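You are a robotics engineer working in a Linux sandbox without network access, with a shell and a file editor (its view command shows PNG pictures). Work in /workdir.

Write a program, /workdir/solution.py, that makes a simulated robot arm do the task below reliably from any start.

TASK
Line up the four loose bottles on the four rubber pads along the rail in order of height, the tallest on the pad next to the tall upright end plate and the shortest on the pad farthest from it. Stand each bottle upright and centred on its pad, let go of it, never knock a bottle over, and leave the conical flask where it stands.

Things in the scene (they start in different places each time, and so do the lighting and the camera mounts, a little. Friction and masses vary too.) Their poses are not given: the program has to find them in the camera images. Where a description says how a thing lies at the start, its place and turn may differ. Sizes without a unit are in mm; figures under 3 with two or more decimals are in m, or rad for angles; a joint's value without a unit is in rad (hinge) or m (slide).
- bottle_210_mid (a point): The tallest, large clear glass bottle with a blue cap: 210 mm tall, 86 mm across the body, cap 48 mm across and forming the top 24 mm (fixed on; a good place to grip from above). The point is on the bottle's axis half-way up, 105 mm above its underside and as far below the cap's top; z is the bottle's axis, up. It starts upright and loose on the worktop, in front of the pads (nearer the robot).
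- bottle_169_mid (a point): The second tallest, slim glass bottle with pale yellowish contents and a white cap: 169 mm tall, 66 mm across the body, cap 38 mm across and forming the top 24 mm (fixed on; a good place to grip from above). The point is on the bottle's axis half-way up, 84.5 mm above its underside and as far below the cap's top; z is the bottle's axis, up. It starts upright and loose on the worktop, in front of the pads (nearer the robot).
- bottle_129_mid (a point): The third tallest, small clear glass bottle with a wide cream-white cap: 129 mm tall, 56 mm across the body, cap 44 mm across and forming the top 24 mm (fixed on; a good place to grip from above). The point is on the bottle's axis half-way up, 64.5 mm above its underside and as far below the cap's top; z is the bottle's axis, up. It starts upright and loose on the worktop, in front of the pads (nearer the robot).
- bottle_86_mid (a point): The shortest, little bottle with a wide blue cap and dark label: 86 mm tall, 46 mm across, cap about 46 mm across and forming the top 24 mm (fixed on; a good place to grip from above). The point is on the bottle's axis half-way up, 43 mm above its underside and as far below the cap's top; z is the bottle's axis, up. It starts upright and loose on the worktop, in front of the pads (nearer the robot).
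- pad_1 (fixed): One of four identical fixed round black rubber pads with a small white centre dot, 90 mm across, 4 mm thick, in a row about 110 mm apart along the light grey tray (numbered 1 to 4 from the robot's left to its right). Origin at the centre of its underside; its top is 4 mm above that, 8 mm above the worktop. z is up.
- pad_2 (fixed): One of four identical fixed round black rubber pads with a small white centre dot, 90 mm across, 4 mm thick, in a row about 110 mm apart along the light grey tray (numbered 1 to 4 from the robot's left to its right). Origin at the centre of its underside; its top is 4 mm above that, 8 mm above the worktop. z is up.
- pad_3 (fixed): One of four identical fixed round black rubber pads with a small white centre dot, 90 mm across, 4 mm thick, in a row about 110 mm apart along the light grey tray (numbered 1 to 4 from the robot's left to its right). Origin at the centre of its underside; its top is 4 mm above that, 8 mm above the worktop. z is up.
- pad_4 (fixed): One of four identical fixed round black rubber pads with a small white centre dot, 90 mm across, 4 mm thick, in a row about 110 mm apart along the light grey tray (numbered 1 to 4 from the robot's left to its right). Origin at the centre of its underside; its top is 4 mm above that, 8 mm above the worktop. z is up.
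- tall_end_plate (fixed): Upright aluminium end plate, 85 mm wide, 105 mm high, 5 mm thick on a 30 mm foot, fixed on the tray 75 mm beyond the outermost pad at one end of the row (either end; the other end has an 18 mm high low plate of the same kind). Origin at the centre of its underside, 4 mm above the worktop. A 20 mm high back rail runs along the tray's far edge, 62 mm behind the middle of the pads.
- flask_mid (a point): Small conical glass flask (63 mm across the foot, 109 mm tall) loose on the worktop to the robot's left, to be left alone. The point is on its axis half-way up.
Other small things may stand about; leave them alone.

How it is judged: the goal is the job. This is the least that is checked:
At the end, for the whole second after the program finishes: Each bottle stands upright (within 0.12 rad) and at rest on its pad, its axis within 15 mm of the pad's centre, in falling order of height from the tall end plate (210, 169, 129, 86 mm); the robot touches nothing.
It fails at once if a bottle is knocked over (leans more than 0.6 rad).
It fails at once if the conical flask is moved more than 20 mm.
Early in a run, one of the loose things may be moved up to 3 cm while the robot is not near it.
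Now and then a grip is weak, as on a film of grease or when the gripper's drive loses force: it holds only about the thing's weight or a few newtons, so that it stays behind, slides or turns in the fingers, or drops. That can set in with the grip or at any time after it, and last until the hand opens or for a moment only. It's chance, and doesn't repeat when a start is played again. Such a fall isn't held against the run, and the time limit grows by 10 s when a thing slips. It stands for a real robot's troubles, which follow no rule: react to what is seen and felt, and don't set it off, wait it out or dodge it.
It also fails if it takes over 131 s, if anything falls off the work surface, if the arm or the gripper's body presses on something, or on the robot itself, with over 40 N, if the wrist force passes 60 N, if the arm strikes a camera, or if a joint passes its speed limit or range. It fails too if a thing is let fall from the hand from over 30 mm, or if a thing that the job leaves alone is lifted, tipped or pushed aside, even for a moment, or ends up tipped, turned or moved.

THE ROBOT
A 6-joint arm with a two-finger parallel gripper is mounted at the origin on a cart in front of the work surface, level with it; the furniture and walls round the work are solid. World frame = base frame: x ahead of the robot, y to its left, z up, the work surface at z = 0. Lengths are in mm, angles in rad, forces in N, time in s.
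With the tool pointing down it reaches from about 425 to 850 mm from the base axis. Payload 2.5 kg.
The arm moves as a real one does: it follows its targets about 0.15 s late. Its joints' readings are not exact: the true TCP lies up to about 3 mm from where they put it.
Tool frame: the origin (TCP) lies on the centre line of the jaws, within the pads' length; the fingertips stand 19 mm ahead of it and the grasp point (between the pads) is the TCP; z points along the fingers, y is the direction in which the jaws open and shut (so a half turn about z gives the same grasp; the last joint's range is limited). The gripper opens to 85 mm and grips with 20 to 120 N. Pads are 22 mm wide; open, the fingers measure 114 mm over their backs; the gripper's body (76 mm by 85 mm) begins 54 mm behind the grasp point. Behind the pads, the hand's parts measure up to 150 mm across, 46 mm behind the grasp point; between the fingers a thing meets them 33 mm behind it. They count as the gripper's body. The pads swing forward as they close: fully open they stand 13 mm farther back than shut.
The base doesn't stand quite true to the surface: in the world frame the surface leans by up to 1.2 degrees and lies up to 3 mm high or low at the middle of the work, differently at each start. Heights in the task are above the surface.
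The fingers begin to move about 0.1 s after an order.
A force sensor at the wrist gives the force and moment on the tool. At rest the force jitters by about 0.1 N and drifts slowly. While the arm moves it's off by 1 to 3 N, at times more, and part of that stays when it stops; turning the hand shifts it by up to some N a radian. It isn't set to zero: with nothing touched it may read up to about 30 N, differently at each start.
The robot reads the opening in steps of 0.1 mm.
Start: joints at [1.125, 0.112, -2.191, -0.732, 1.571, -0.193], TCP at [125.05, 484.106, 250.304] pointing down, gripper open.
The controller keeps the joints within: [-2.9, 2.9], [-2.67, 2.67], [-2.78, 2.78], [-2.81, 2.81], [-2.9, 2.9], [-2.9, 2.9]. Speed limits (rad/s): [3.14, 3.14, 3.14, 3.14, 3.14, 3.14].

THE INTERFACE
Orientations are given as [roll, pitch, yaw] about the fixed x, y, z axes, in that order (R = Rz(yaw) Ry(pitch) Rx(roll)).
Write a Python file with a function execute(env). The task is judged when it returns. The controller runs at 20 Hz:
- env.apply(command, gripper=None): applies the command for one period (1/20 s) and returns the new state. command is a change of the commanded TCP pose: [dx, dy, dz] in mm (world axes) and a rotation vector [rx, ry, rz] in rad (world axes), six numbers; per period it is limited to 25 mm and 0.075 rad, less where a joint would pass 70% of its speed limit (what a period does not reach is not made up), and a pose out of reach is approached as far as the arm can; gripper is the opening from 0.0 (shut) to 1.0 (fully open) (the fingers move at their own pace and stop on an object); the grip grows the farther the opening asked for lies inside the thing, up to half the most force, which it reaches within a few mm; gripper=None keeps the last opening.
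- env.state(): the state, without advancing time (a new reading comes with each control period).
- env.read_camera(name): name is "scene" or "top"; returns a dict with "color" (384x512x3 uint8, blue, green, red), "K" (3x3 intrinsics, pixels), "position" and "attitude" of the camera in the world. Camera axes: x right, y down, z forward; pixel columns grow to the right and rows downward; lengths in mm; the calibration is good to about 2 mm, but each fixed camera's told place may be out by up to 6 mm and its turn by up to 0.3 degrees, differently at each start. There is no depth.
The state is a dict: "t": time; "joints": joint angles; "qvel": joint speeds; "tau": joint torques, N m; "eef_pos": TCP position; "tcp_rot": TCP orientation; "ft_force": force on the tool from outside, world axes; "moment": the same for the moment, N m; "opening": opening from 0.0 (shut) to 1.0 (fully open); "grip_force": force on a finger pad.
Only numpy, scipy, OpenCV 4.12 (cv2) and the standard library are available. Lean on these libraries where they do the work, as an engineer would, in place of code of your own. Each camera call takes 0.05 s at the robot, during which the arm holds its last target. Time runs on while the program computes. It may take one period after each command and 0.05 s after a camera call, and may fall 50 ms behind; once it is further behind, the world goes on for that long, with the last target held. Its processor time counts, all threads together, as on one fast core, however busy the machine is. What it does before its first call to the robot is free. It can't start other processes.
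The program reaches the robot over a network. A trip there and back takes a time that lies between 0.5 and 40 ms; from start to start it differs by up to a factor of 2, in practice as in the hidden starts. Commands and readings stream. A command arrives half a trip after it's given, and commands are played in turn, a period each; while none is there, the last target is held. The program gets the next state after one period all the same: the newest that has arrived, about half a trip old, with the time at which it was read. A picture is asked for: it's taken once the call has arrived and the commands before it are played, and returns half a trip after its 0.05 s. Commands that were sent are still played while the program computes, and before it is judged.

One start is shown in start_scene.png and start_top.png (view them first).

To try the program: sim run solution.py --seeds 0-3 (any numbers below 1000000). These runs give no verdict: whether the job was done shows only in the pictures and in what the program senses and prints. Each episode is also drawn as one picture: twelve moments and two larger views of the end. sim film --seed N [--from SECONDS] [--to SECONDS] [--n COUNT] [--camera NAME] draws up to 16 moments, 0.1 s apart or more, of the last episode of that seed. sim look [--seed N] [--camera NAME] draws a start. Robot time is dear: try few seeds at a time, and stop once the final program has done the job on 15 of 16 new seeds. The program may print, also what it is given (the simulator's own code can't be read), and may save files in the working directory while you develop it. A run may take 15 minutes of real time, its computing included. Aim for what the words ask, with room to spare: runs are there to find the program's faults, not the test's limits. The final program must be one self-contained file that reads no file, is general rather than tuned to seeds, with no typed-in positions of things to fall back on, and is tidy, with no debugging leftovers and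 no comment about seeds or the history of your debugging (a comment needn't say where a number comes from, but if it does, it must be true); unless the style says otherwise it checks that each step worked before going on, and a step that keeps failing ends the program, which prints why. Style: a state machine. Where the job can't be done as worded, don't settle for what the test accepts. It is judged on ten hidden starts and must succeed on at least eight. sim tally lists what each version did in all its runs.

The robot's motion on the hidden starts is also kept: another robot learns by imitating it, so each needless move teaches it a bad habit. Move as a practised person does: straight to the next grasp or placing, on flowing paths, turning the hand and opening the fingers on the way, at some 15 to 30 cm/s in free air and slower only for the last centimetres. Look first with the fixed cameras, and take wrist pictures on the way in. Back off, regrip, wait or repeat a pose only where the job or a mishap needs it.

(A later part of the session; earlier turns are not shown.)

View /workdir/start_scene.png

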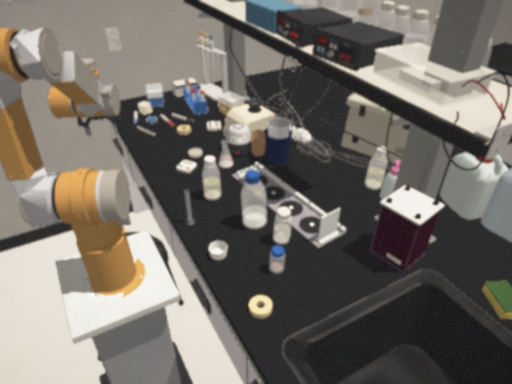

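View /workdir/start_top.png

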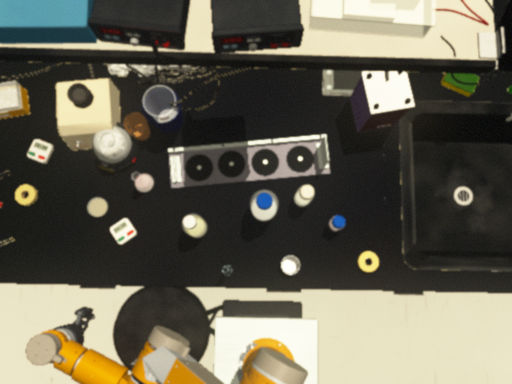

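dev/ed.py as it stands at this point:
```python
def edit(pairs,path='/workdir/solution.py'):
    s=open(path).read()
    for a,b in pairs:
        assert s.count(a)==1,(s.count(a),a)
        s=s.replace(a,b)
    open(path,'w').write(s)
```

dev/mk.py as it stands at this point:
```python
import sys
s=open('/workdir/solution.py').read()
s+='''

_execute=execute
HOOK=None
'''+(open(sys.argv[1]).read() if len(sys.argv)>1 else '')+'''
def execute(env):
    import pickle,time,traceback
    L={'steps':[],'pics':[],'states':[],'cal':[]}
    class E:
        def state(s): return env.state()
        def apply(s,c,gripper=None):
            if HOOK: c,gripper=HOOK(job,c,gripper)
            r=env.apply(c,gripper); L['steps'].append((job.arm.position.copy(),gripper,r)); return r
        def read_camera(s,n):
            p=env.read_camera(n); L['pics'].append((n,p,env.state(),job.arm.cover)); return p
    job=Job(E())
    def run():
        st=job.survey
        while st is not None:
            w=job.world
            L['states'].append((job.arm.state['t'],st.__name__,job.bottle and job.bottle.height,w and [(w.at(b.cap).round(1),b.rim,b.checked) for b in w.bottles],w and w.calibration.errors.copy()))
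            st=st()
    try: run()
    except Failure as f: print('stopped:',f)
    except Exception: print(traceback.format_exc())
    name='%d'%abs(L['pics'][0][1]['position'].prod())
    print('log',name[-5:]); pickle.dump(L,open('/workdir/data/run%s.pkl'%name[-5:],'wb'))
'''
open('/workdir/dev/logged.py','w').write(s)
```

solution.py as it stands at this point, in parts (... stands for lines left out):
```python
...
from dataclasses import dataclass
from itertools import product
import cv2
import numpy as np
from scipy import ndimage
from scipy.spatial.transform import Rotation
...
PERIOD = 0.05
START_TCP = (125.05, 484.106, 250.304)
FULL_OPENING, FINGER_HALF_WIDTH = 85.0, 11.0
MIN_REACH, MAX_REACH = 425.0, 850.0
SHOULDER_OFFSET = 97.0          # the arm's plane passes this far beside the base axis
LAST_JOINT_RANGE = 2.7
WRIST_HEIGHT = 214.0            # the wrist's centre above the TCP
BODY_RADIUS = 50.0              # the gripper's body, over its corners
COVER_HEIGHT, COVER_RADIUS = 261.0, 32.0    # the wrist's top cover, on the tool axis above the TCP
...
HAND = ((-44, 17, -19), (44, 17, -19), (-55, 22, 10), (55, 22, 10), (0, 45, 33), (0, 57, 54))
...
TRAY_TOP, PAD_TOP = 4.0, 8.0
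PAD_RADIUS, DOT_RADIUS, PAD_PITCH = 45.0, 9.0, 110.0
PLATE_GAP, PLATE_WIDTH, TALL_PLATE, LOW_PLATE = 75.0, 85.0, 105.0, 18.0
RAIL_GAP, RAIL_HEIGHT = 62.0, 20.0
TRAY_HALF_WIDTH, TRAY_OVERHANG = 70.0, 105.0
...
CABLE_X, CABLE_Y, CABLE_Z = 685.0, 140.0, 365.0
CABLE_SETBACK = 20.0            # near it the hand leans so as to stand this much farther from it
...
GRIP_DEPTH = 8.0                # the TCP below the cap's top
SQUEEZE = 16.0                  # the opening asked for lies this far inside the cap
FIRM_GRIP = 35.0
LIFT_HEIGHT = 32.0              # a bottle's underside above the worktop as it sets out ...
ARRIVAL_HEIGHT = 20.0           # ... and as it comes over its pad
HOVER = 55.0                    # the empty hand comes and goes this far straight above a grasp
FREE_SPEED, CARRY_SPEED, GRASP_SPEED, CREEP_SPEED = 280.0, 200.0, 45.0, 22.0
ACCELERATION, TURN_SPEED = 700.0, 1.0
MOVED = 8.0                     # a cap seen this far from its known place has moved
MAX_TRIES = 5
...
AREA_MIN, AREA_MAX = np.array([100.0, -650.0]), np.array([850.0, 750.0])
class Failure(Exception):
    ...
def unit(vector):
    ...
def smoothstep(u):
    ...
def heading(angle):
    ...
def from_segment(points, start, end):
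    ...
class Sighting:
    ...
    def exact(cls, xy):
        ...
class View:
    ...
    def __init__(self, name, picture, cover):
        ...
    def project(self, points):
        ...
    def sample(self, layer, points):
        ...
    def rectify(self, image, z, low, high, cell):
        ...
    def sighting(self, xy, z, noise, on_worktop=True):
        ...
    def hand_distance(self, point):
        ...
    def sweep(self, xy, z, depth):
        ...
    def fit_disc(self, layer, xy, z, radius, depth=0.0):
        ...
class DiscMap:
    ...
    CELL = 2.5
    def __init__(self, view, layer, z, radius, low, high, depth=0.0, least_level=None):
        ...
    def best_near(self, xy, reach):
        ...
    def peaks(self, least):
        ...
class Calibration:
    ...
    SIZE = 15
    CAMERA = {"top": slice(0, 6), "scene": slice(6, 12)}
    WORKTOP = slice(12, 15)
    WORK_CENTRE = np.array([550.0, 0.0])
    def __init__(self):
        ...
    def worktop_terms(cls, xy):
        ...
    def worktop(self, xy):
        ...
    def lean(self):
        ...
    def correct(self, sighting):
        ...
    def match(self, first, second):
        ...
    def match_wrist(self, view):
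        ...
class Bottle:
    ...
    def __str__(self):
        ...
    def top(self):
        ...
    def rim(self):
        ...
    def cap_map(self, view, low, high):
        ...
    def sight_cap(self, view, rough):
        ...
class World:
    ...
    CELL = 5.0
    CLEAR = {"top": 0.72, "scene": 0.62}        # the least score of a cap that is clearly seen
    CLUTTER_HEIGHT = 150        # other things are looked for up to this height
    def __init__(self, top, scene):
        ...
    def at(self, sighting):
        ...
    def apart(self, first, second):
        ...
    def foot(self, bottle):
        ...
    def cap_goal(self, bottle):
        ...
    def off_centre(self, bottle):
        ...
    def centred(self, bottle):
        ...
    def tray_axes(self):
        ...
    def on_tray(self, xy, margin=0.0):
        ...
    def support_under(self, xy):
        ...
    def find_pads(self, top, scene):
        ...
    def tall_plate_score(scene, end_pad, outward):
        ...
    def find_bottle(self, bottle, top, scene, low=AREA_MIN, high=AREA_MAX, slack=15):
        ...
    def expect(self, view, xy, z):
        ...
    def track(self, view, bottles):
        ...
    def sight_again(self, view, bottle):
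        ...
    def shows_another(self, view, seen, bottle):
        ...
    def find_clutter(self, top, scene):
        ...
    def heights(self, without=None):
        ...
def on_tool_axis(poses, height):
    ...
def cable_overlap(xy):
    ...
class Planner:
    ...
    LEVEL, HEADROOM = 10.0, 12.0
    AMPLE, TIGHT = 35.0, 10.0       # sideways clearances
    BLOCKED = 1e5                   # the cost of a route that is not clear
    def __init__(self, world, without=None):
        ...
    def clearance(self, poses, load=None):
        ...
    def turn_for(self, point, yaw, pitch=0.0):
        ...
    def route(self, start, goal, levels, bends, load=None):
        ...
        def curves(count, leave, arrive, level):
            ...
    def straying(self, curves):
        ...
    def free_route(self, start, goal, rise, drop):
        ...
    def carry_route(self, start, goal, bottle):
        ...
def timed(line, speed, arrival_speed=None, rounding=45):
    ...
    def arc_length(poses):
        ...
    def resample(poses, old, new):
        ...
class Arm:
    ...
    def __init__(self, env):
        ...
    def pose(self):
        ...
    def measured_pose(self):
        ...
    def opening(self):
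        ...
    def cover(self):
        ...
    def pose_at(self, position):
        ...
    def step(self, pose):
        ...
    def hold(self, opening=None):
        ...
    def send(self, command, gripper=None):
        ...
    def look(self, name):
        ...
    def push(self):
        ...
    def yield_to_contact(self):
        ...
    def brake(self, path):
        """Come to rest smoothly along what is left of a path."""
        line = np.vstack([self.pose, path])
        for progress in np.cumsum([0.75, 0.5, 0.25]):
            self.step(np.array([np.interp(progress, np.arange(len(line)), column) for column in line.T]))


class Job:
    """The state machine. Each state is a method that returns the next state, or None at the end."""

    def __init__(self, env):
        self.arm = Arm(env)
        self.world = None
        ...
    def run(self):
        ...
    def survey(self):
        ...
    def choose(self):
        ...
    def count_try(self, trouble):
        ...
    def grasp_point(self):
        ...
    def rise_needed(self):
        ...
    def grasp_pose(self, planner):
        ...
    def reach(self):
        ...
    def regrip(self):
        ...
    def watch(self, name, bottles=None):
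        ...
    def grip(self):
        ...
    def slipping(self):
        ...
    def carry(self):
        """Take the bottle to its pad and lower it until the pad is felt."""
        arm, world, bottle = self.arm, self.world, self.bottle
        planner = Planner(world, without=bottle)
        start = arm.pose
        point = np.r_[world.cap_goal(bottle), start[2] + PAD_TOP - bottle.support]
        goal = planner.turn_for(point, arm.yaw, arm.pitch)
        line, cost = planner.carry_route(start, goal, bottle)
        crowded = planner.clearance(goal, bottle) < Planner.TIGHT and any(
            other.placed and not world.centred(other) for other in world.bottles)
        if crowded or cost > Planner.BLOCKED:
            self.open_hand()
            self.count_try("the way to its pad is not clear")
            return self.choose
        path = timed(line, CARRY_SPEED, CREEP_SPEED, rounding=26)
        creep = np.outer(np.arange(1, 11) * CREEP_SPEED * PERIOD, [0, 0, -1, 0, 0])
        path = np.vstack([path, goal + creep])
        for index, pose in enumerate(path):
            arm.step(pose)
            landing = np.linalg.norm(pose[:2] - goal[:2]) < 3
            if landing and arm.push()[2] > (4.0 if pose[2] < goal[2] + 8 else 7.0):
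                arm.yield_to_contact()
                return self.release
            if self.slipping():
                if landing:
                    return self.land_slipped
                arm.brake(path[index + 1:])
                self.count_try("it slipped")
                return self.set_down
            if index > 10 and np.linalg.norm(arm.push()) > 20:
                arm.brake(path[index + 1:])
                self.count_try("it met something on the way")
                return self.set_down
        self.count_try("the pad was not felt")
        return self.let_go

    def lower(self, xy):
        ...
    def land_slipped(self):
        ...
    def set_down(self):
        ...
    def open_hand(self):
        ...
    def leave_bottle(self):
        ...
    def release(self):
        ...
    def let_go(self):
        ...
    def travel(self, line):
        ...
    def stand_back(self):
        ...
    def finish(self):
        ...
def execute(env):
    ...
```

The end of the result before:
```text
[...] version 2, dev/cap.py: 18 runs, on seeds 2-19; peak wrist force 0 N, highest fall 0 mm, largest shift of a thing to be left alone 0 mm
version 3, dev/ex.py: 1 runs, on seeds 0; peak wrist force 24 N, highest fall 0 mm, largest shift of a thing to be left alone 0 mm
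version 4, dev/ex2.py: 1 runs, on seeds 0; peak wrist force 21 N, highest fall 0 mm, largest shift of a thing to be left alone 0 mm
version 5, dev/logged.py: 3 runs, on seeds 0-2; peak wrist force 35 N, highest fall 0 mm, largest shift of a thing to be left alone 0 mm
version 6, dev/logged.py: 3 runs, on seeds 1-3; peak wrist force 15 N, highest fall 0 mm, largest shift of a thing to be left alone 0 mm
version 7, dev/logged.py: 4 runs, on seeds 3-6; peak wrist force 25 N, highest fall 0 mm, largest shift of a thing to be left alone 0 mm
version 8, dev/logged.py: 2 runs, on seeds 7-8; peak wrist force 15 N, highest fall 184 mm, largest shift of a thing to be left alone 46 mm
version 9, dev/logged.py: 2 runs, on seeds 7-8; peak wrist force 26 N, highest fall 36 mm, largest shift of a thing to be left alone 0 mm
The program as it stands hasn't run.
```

```bash
cd /workdir && sed -n 995,1070p solution.py; ls -t data | head -5; cat dev/lg.py
```

```text
        bottle.support = self.world.support_under(xy)
        bottle.checked = False

    def release(self):
        """Open the hand with the bottle standing on its pad."""
        self.arm.hold(FULL_OPENING)
        self.leave_bottle()
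        self.watch("scene")
        self.watch("top")
        self.open_hand()
        self.bottle.placed = True
        return self.choose

    def let_go(self):
        """Open the hand after a mishap."""
        self.leave_bottle()
        self.open_hand()
        return self.stand_back

    def travel(self, line):
        for pose in timed(line, FREE_SPEED):
            self.arm.step(pose)
            if np.linalg.norm(self.arm.push()) > 20:
                raise Failure("the hand met something while it withdrew")

    def stand_back(self):
        """Swing the arm out of both cameras' way and find the bottle again."""
        arm, world, bottle = self.arm, self.world, self.bottle
        xy = world.at(bottle.cap)
        self.stand_backs += 1
        if self.stand_backs > 3 * MAX_TRIES:
            raise Failure("the bottles keep getting lost")
        for swing in (0.55, 0.85):
            aside = heading(np.arctan2(xy[1], xy[0]) + swing) * 470
            planner = Planner(world)
            goal = planner.turn_for(np.r_[aside, 260], arm.yaw)
            self.travel(planner.free_route(arm.pose, goal, self.rise_needed() + 10, 0)[0])
            arm.hold()
            arm.hold()
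            scene, top = arm.look("scene"), arm.look("top")
            if world.find_bottle(bottle, top, scene, xy - 150, xy + 150, slack=10):
                support = world.support_under(world.foot(bottle))
                if support != bottle.support:
                    bottle.support = support
                    world.find_bottle(bottle, top, scene, xy - 150, xy + 150, slack=5)
                world.track(top, [other for other in world.bottles if other is not bottle])
                bottle.placed = world.centred(bottle)
                return self.choose
        raise Failure(f"{bottle} is not to be seen standing; it may have fallen over")

    def finish(self):
        """Lift the hand clear and make sure that every bottle has been seen on its pad."""
        arm, world = self.arm, self.world
        if self.rise_needed() > 0:
            self.travel(np.array([arm.pose, arm.pose + [0, 0, self.rise_needed() + 20, 0, 0]]))
            arm.hold()
            arm.hold()
            world.track(arm.look("scene"), world.bottles)
            return self.choose
        for bottle in world.bottles:
            if not bottle.checked:
                self.bottle = bottle
                return self.stand_back
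        offsets = ", ".join(f"{world.off_centre(bottle):.1f}" for bottle in world.bottles)
        print(f"done; the bottles are seen {offsets} mm off their pads' centres")
        return None


def execute(env):
    try:
        Job(env).run()
    except Failure as failure:
        print("stopped:", failure)
run06612.pkl
run14798.pkl
run48902.pkl
run35223.pkl
run94791.pkl
import sys,pickle,numpy as np
np.set_printoptions(suppress=True,linewidth=200)
L=pickle.load(open('/workdir/data/run%s.pkl'%sys.argv[1],'rb'))
if len(sys.argv)==2:
    for t,n,b,c,e in L['states']: print('%.2f'%t,n,b,*([f'{x[0]}{"" if x[2] else "?"}' for x in c] if c else []),(e[12:]*[1,57,57]).round(1) if c else '')
else:
    f0=L['steps'][0][2]['ft_force']
    for c,g,s in L['steps']:
        if float(sys.argv[2])<=s['t']<=float(sys.argv[3]): print('%.2f'%s['t'],c.round(1),(s['eef_pos']-c).round(1),(s['ft_force']-f0).round(1),'%.1f %.0f'%(s['opening']*85,s['grip_force']),g or '')
```

```bash
cd /workdir/dev && python3 lg.py 06612; python3 lg.py 14798
```

```text
0.00 survey None 
0.14 choose None [426.2 -31.9] [ 493. -132.] [412.6 172. ] [ 409.2 -285.9] [-0.   0.  -0.4]
0.14 reach 210 [426.2 -31.9] [ 493. -132.] [412.6 172. ] [ 409.2 -285.9] [-0.   0.  -0.4]
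3.83 grip 210 [441.1 -27.5] [ 491.1 -129.6] [410.7 174.3] [ 407.3 -283.5] [-0.3  0.  -0.3]
4.38 carry 210 [441.  -27.4] [ 491.  -129.6] [410.  174.5] [ 407.2 -283.4] [-0.3  0.  -0.3]
5.93 set_down 210 [441.  -27.4] [ 491.  -129.6] [410.  174.5] [ 407.2 -283.4] [-0.3  0.  -0.3]
6.03 let_go 210 [441.  -27.4] [ 491.  -129.6] [410.  174.5] [ 407.2 -283.4] [-0.3  0.  -0.3]
6.33 stand_back 210 [558.  145.2]? [ 491.  -129.6] [410.  174.5] [ 407.2 -283.4] [-0.3  0.  -0.3]
8.33 choose 210 [515.5 111.6] [ 490.7 -129.9] [409.8 173.9] [ 407.5 -283.8] [ 0.7 -0.  -0.2]
8.33 reach 210 [515.5 111.6] [ 490.7 -129.9] [409.8 173.9] [ 407.5 -283.8] [ 0.7 -0.  -0.2]
10.51 grip 210 [515.5 111.6] [ 490.7 -129.9] [409.8 173.9] [ 407.5 -283.8] [ 0.7 -0.  -0.2]
11.07 carry 210 [515.5 111.6] [ 490.8 -129.9] [409.8 173.9] [ 407.  -283.7] [ 0.7 -0.  -0.2]
12.92 release 210 [515.5 111.6] [ 490.8 -129.9] [409.8 173.9] [ 407.  -283.7] [ 0.7 -0.  -0.2]
13.22 choose 210 [588.9 187.8]? [ 490.4 -129.8] [409.4 174. ] [ 407.3 -283.5] [ 0.6 -0.  -0.2]
13.22 reach 169 [588.9 187.8]? [ 490.4 -129.8] [409.4 174. ] [ 407.3 -283.5] [ 0.6 -0.  -0.2]
15.86 grip 169 [588.9 187.8]? [ 490.4 -129.8] [409.4 174. ] [ 407.3 -283.5] [ 0.6 -0.  -0.2]
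16.48 carry 169 [594.5 191.2] [ 490.7 -129.7] [409.5 174.1] [ 407.9 -283.5] [ 0.6 -0.  -0.2]
17.73 set_down 169 [594.5 191.2] [ 490.7 -129.7] [409.5 174.1] [ 407.9 -283.5] [ 0.6 -0.  -0.2]
17.82 let_go 169 [594.5 191.2] [ 490.7 -129.7] [409.5 174.1] [ 407.9 -283.5] [ 0.6 -0.  -0.2]
18.18 stand_back 169 [594.5 191.2] [564.6  -0.5]? [409.5 174.1] [ 407.9 -283.5] [ 0.6 -0.  -0.2]
20.12 choose 169 [594.6 191.3] [549.5 -25.5] [409.6 174.2] [ 408.  -283.7] [ 0.2 -0.  -0.1]
20.12 reach 169 [594.6 191.3] [549.5 -25.5] [409.6 174.2] [ 408.  -283.7] [ 0.2 -0.  -0.1]
22.30 grip 169 [594.6 191.3] [549.5 -25.5] [409.6 174.2] [ 408.  -283.7] [ 0.2 -0.  -0.1]
22.90 carry 169 [595.  191.8] [549.6 -25.4] [409.8 174.2] [ 408.2 -283.6] [ 0.2 -0.1 -0.1]
24.85 release 169 [595.  191.8] [549.6 -25.4] [409.8 174.2] [ 408.2 -283.6] [ 0.2 -0.1 -0.1]
25.15 choose 169 [594.9 191.5] [611.9  79.9]? [409.8 174.8] [ 408.4 -283.6] [ 0.2 -0.1 -0.1]
25.15 reach 210 [594.9 191.5] [611.9  79.9]? [409.8 174.8] [ 408.4 -283.6] [ 0.2 -0.1 -0.1]
27.08 grip 210 [594.9 191.5] [611.9  79.9]? [409.8 174.8] [ 408.4 -283.6] [ 0.2 -0.1 -0.1]
27.65 carry 210 [594.7 191.6] [611.   77.9] [409.7 174.8] [ 408.  -283.5] [ 0.2 -0.1 -0.1]
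29.00 release 210 [594.7 191.6] [611.   77.9] [409.7 174.8] [ 408.  -283.5] [ 0.2 -0.1 -0.1]
29.30 choose 210 [588.6 188.3]? [611.1  78. ] [409.6 174.7] [ 408.3 -283.1] [ 0.2 -0.1 -0.1]
29.30 reach 129 [588.6 188.3]? [611.1  78. ] [409.6 174.7] [ 408.3 -283.1] [ 0.2 -0.1 -0.1]
31.77 grip 129 [588.6 188.3]? [611.1  78. ] [409.6 174.7] [ 408.3 -283.1] [ 0.2 -0.1 -0.1]
32.38 carry 129 [589.3 188.2] [610.9  78.1] [409.7 174.8] [ 408.  -283.5] [ 0.2 -0.1 -0.1]
34.42 set_down 129 [589.3 188.2] [610.9  78.1] [409.7 174.8] [ 408.  -283.5] [ 0.2 -0.1 -0.1]
34.58 let_go 129 [589.3 188.2] [610.9  78.1] [409.7 174.8] [ 408.  -283.5] [ 0.2 -0.1 -0.1]
34.88 stand_back 129 [589.3 188.2] [610.9  78.1] [615.2 -20.3]? [ 408.  -283.5] [ 0.2 -0.1 -0.1]
37.12 choose 129 [589.5 187.8] [610.9  78.1] [462.3 -24.3] [ 407.9 -283.6] [ 0.2 -0.1 -0.1]
37.12 reach 129 [589.5 187.8] [610.9  78.1] [462.3 -24.3] [ 407.9 -283.6] [ 0.2 -0.1 -0.1]
39.21 grip 129 [589.5 187.8] [610.9  78.1] [462.3 -24.3] [ 407.9 -283.6] [ 0.2 -0.1 -0.1]
40.38 let_go 129 [589.7 188.2] [611.   78.1] [462.4 -24.3] [ 407.9 -283.6] [ 0.2 -0.1 -0.1]
40.73 stand_back 129 [589.7 188.2] [611.   78.1] [462.4 -24.3]? [ 407.9 -283.6] [ 0.2 -0.1 -0.1]
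0.00 survey None 
0.13 choose None [468.5  14.3] [ 471.6 -112.8] [ 514.4 -362.6] [483.6 234. ] [-0.6  0.3  0.8]
0.13 reach 210 [468.5  14.3] [ 471.6 -112.8] [ 514.4 -362.6] [483.6 234. ] [-0.6  0.3  0.8]
3.65 grip 210 [470.8  15. ] [ 473.9 -112.2] [ 516.8 -362.1] [486.  234.8] [-0.7  0.3  0.8]
4.18 carry 210 [471.  15.] [ 474.2 -112.2] [ 517.  -362.8] [509.  243.3] [-0.7  0.3  0.8]
5.43 set_down 210 [471.  15.] [ 474.2 -112.2] [ 517.  -362.8] [509.  243.3] [-0.7  0.3  0.8]
5.53 let_go 210 [471.  15.] [ 474.2 -112.2] [ 517.  -362.8] [509.  243.3] [-0.7  0.3  0.8]
5.83 stand_back 210 [576.7 124.4]? [ 474.2 -112.2] [ 517.  -362.8] [509.  243.3] [-0.7  0.3  0.8]
```

```bash
cd /workdir/dev && python3 lg.py 06612 5.4 6.4; echo; python3 lg.py 06612 17.2 18.2; echo; python3 lg.py 06612 33.9 35.0; echo; python3 lg.py 14798 4.9 5.9
```

```text
5.43 [513.6  79.4 228.7] [-19.5 -26.3  -0.5] [-0.1 -1.4 -5.7] 45.2 60 
5.48 [519.1  87.5 228.1] [-19.5 -26.3  -0.5] [-0.6 -0.9 -5.5] 45.2 60 
5.53 [524.6  95.7 227.5] [-19.5 -26.3  -0.5] [-0.6 -1.1 -6.4] 45.2 60 
5.58 [530.1 103.8 226.9] [-19.6 -26.3  -0.6] [-0.7 -1.  -5.1] 45.2 60 
5.63 [535.7 111.9 226.3] [-19.6 -26.3  -0.6] [-0.4 -0.6 -4.2] 45.2 60 
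5.68 [541.2 120.1 225.7] [-19.6 -26.3  -0.6] [-0.6 -0.4 -5.8] 45.2 60 0.578768425402948
5.73 [546.7 128.2 225. ] [-19.7 -26.3  -0.7] [-1.   0.1 -5.9] 45.2 60 
5.78 [552.2 136.3 224.3] [-19.7 -26.4  -0.8] [-0.2  0.3 -2.9] 47.7 1 
5.83 [556.4 142.5 223.9] [-17.3 -24.3   0.3] [0.7 0.9 0.6] 49.1 0 0.3764705882352941
5.88 [559.  146.3 223.5] [-13.9 -19.9   0.9] [-0.1  1.2 -0.1] 49.1 0 
5.93 [560.3 148.2 223.4] [-10.4 -14.4  -0. ] [-0.3 -0.2  0.3] 46.8 1 
5.98 [560.3 148.2 221.4] [-5.3 -7.8  3.1] [-2.4 -0.5  7.6] 43.2 61 
6.03 [560.3 148.2 224. ] [-2.2 -3.   0.5] [-5.3  0.3 13.9] 43.2 61 
6.08 [560.3 148.2 224. ] [-0.4 -0.3  0.4] [-6.5  0.3 17.1] 43.2 62 1.0
6.13 [560.3 148.2 224. ] [0.4 0.8 0.3] [-5.1  0.2 14.2] 43.2 61 1.0
6.18 [560.3 148.2 224. ] [ 0.3  1.  -0.1] [-1.3 -0.2  5. ] 45.7 5 1.0
6.23 [560.3 148.2 224. ] [-0.6  0.8 -1.7] [-0.4  0.2 -0.3] 52.7 0 1.0
6.28 [560.3 148.2 224. ] [-0.9  0.9 -2.1] [-0.4  0.5 -0.5] 60.0 0 1.0
6.33 [560.3 148.2 224. ] [-0.6  0.9 -1.6] [0.4 0.2 0.3] 67.1 0 1.0
6.38 [560.3 148.2 225.4] [-0.4  0.9 -2.9] [0.2 0.2 0.2] 74.0 0 

17.23 [525.1 -68.8 191.6] [-16.2 -27.2   0.7] [-0.4 -0.3 -2.5] 36.7 56 
17.27 [529.9 -60.2 191.1] [-16.6 -27.3   0.5] [ 0.1 -0.1 -3.5] 36.7 56 
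17.32 [534.8 -51.7 190.7] [-16.7 -27.3   0.4] [-0.1  0.1 -3.3] 36.7 56 
17.38 [539.6 -43.1 190.2] [-16.8 -27.3   0.4] [ 0.1  1.  -3.9] 36.7 56 
17.43 [544.5 -34.5 189.7] [-16.8 -27.3   0.5] [ 1.2 -0.2 -2.9] 36.7 56 
17.48 [549.4 -26.  189.2] [-16.8 -27.3   0.5] [-0.2 -1.8 -4.7] 36.7 56 0.4783000413280066
17.52 [554.2 -17.4 188.6] [-16.9 -27.3   0.6] [-0.1 -1.3 -4.2] 36.7 56 
17.57 [559.1  -8.9 188. ] [-16.9 -27.3   0.6] [-1.8 -0.3 -2.7] 39.0 3 
17.62 [562.7  -2.4 187.5] [-15.  -25.3   1.4] [-0.7  0.2  0.7] 40.6 0 0.25882352941176473
17.68 [565.2   1.8 187.2] [-12.1 -21.2   1.9] [-0.3  0.5  1.2] 40.6 0 
17.73 [566.4   4.  187. ] [ -8.7 -15.3   1.7] [0.4 1.9 0.7] 38.2 0 
17.77 [566.4   4.  185. ] [-5.5 -8.8  2.6] [-1.5  4.4  3.3] 31.1 2 
17.82 [566.4   4.  187.1] [-1.8 -4.5  1.6] [1.1 0.5 4. ] 23.8 2 
17.88 [566.4   4.  187.1] [ 0.1 -1.8  1.4] [-1.2  1.1 10.4] 22.1 5 1.0
17.93 [566.4   4.  187.1] [ 1.  -0.9  1.6] [-0.3 -0.7  8.5] 22.1 3 1.0
17.98 [566.4   4.  187.1] [ 0.9 -0.2  1.2] [ 0.6 -0.2  1.3] 24.4 0 1.0
18.02 [566.4   4.  187.1] [0.1 0.  0.1] [-0.1  0.   1.7] 31.5 1 1.0
18.07 [566.4   4.  187.1] [-0.1  0.1 -0.1] [ 0.2 -0.1  0.4] 38.9 0 1.0
18.12 [566.4   4.  187.1] [-0.5  0.2 -0.6] [-0.2  0.2 -0.3] 46.4 0 1.0
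18.18 [566.4   4.  187.1] [-0.3  0.1 -0.4] [0.2 0.  0.5] 53.7 0 1.0

33.92 [549.9   1.7 143.9] [-31.8  12.9  -0.2] [ 0.1 -0.2 -1.7] 42.7 56 
33.98 [559.4  -1.6 143.5] [-32.3  12.1  -0.4] [ 0.3 -0.2  0.1] 42.7 56 
34.02 [568.8  -4.9 143.2] [-32.6  11.5  -0.7] [-0.2 -0.8 -0.6] 42.7 56 
34.08 [578.3  -8.  142.9] [-32.8  11.1  -1. ] [-0.4 -0.1 -1.4] 42.7 56 
34.12 [587.8 -11.1 142.6] [-33.   10.8  -1.2] [ 1.  -1.  -1.3] 42.7 56 
34.17 [596.8 -14.1 142.3] [-32.7  10.5  -1.4] [-0.5  0.2 -1.5] 42.7 56 0.5494007439041191
34.23 [604.3 -16.5 142.1] [-30.7   9.7  -1.7] [-0.2 -0.2 -2.3] 42.7 56 
34.27 [610.4 -18.5 141.9] [-27.6   8.6  -2. ] [ 0.2  0.3 -2.3] 45.1 5 
34.33 [614.3 -19.8 141.8] [-22.6   6.9  -2.1] [ 0.8 -0.7 -0.5] 46.6 0 0.32941176470588235
34.38 [616.7 -20.6 141.8] [-17.2   5.1  -2. ] [ 0.6 -0.9 -1. ] 46.6 0 
34.42 [617.7 -20.9 141.7] [-12.2   3.4  -2.3] [ 2.3 -0.1  0.3] 44.3 2 
34.48 [617.7 -20.9 139.7] [-7.4  1.9  0.2] [ 0.1 -0.2  3.3] 41.1 59 
34.52 [617.7 -20.9 137.7] [-4.6  1.1  2. ] [-4.   0.7  6.8] 41.1 60 
34.58 [617.7 -20.9 139.2] [-2.5  0.6  0.4] [-4.6  0.9 10.5] 41.1 61 
34.62 [617.7 -20.9 139.2] [-1.5  0.4  0.2] [-10.8   2.3  21.3] 41.1 66 1.0
34.67 [617.7 -20.9 139.2] [-1.   0.5  0.1] [-12.7   3.   24.1] 41.1 67 1.0
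34.73 [617.7 -20.9 139.2] [-0.7  0.3 -0.2] [ 0.3 -0.5  6.2] 43.5 3 1.0
34.77 [617.7 -20.9 139.2] [-2.2  0.1 -2.6] [-1.5  0.1 -0.8] 50.6 0 1.0
34.83 [617.7 -20.9 139.2] [-2.   0.3 -2.9] [-0.1  0.7 -0.3] 57.8 0 1.0
34.88 [617.7 -20.9 139.2] [-1.5  0.2 -2.1] [-0.4  0.1  0.8] 65.0 0 1.0
34.92 [617.7 -20.9 140.6] [-1.5  0.1 -3.7] [ 0.1 -0.2 -0.4] 72.0 0 
34.98 [617.7 -20.9 143.7] [-1.5  0.1 -6.8] [-0.3  0.1 -0.4] 78.7 0 

4.93 [520.9  66.  231.2] [-22.6 -21.7  -0.4] [-1.8 -0.9 -4.7] 45.5 60 
4.98 [527.9  73.1 230.8] [-22.9 -21.8  -0.5] [ 0.5  0.5 -3.4] 45.5 60 
5.03 [534.9  80.2 230.4] [-22.9 -21.9  -0.6] [-0.3  0.3 -4.1] 45.5 60 
5.08 [541.8  87.3 229.9] [-23.  -21.9  -0.5] [-0.5  0.9 -4. ] 45.5 60 
5.13 [548.8  94.4 229.4] [-23.  -21.9  -0.6] [-0.5 -0.8 -4.9] 45.5 60 
5.18 [555.8 101.5 228.9] [-23.1 -21.9  -0.6] [ 0.7 -1.6 -4.6] 45.5 60 0.5818597602975617
5.23 [562.7 108.5 228.3] [-23.1 -21.9  -0.6] [ 0.3  0.1 -4.2] 45.5 60 
5.28 [569.7 115.6 227.6] [-23.1 -21.9  -0.6] [-1.2 -1.2 -1.8] 48.6 0 
5.33 [574.9 120.9 227.1] [-20.5 -20.1   0.5] [-0.8 -0.5  0.1] 49.4 0 0.3764705882352941
5.38 [578.3 124.4 226.8] [-16.6 -16.    0.9] [ 0.8  2.5 -0.3] 49.4 0 
5.43 [579.9 126.  226.7] [-12.1 -11.8   0.2] [-4.9 -3.3 10.6] 46.0 11 
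5.48 [579.9 126.  224.7] [-6.6 -6.   3. ] [-7.2  0.1 14.6] 43.6 60 
5.53 [579.9 126.  227.2] [-3.2 -1.6  0.3] [-9.6  2.2 18.7] 43.6 60 
5.58 [579.9 126.  227.2] [-1.1  0.8  0.2] [-10.7   2.2  21.1] 43.6 61 1.0
5.63 [579.9 126.  227.2] [-0.4  1.8  0.2] [-10.9   1.4  19.2] 43.5 60 1.0
5.68 [579.9 126.  227.2] [-0.4  1.3 -0.3] [ 0.3 -1.9  1.1] 47.0 0 1.0
5.73 [579.9 126.  227.2] [-0.9  0.6 -1.8] [-0.5 -0.6 -0.6] 54.3 0 1.0
5.78 [579.9 126.  227.2] [-0.9  1.  -1.8] [-0.4  0.1  0.2] 61.5 0 1.0
5.83 [579.9 126.  227.2] [-0.8  0.9 -1.5] [-0.7 -0.8  0. ] 68.6 0 1.0
5.88 [579.9 126.  228.6] [-0.4  0.6 -2.7] [-0.  -0.4  0.2] 75.4 0
```

```bash
cd /workdir/dev && python3 - <<'E'
from ed import edit
edit([
('''            self.step(np.array([np.interp(progress, np.arange(len(line)), column) for column in line.T]))
''','''            self.step(np.array([np.interp(progress, np.arange(len(line)), column) for column in line.T]))

    def stop_short(self):
        """Stop just ahead of where the hand is now, so that a load that has dropped is not dragged."""
        for pose in np.linspace(self.pose, 0.35 * self.pose + 0.65 * self.measured_pose, 3)[1:]:
            self.step(pose)
        for _ in range(4):
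            self.hold()
'''),
('''                arm.brake(path[index + 1:])
                self.count_try("it slipped")
''','''                arm.stop_short()
                self.count_try("it slipped")
'''),
('''                arm.brake(path[index + 1:])
                self.count_try("it met something on the way")
''','''                arm.stop_short()
                self.count_try("it met something on the way")
'''),
])
E
cd /workdir && python3 dev/mk.py dev/hook.py && sim run dev/logged.py --seeds 7-8
```

```text
seed 7: ran (53.63 s, 0.43 s of it while the program computed)
  peaks (forces smoothed over 0.04 s; joint_speed as a share of its limit): {'wrist_N': 34.66, 'joint_speed': 0.26}
  printed:
    DROP 210 [556. 101.] speed 199
    the 210 mm bottle: it slipped (t = 5.6 s)
    the 210 mm bottle: it slipped (t = 11.1 s)
    the 169 mm bottle: it slipped (t = 18.3 s)
    DROP 169 [533. -44.] speed 197
    the 169 mm bottle: it slipped (t = 21.2 s)
    the 210 mm bottle: it stands 14 mm off its pad's centre (t = 23.7 s)
    DROP 129 [570. -96.] speed 182
    the 129 mm bottle: it slipped (t = 38.5 s)
    the 169 mm bottle: it stands 13 mm off its pad's centre (t = 41.0 s)
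    the 129 mm bottle: the fingers closed to 28 mm, which is not its cap (t = 48.8 s)
    stopped: the 129 mm bottle is not to be seen standing; it may have fallen over
    log 14798
seed 8: ran (63.07 s, 0.45 s of it while the program computed)
  peaks (forces smoothed over 0.04 s; joint_speed as a share of its limit): {'wrist_N': 32.77, 'joint_speed': 0.29}
  printed:
    the 210 mm bottle has moved 17 mm
    the 210 mm bottle: it slipped (t = 4.8 s)
    DROP 210 [541. 120.] speed 197
    the 210 mm bottle: it slipped (t = 8.0 s)
    the 210 mm bottle has moved 9 mm
    the 210 mm bottle: it slipped (t = 13.9 s)
    DROP 169 [549. -25.] speed 197
    the 169 mm bottle: it slipped (t = 22.3 s)
    the 210 mm bottle: it stands 11 mm off its pad's centre (t = 24.6 s)
    DROP 129 [597. -14.] speed 189
    the 129 mm bottle: it slipped (t = 38.9 s)
    the 129 mm bottle: the fingers closed to 28 mm, which is not its cap (t = 45.2 s)
    the 129 mm bottle: the fingers closed to 28 mm, which is not its cap (t = 50.7 s)
    the 129 mm bottle: the fingers closed to 28 mm, which is not its cap (t = 56.2 s)
    the 129 mm bottle: the fingers closed to 28 mm, which is not its cap (t = 61.7 s)
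    stopped: the 129 mm bottle could not be handled in 5 tries; last, the fingers closed to 28 mm, which is not its cap
    log 06612
seed 7 drawn, picture: /workdir/pics/film_38_7.png
seed 8 drawn, picture: /workdir/pics/film_38_8.png
2 run
```

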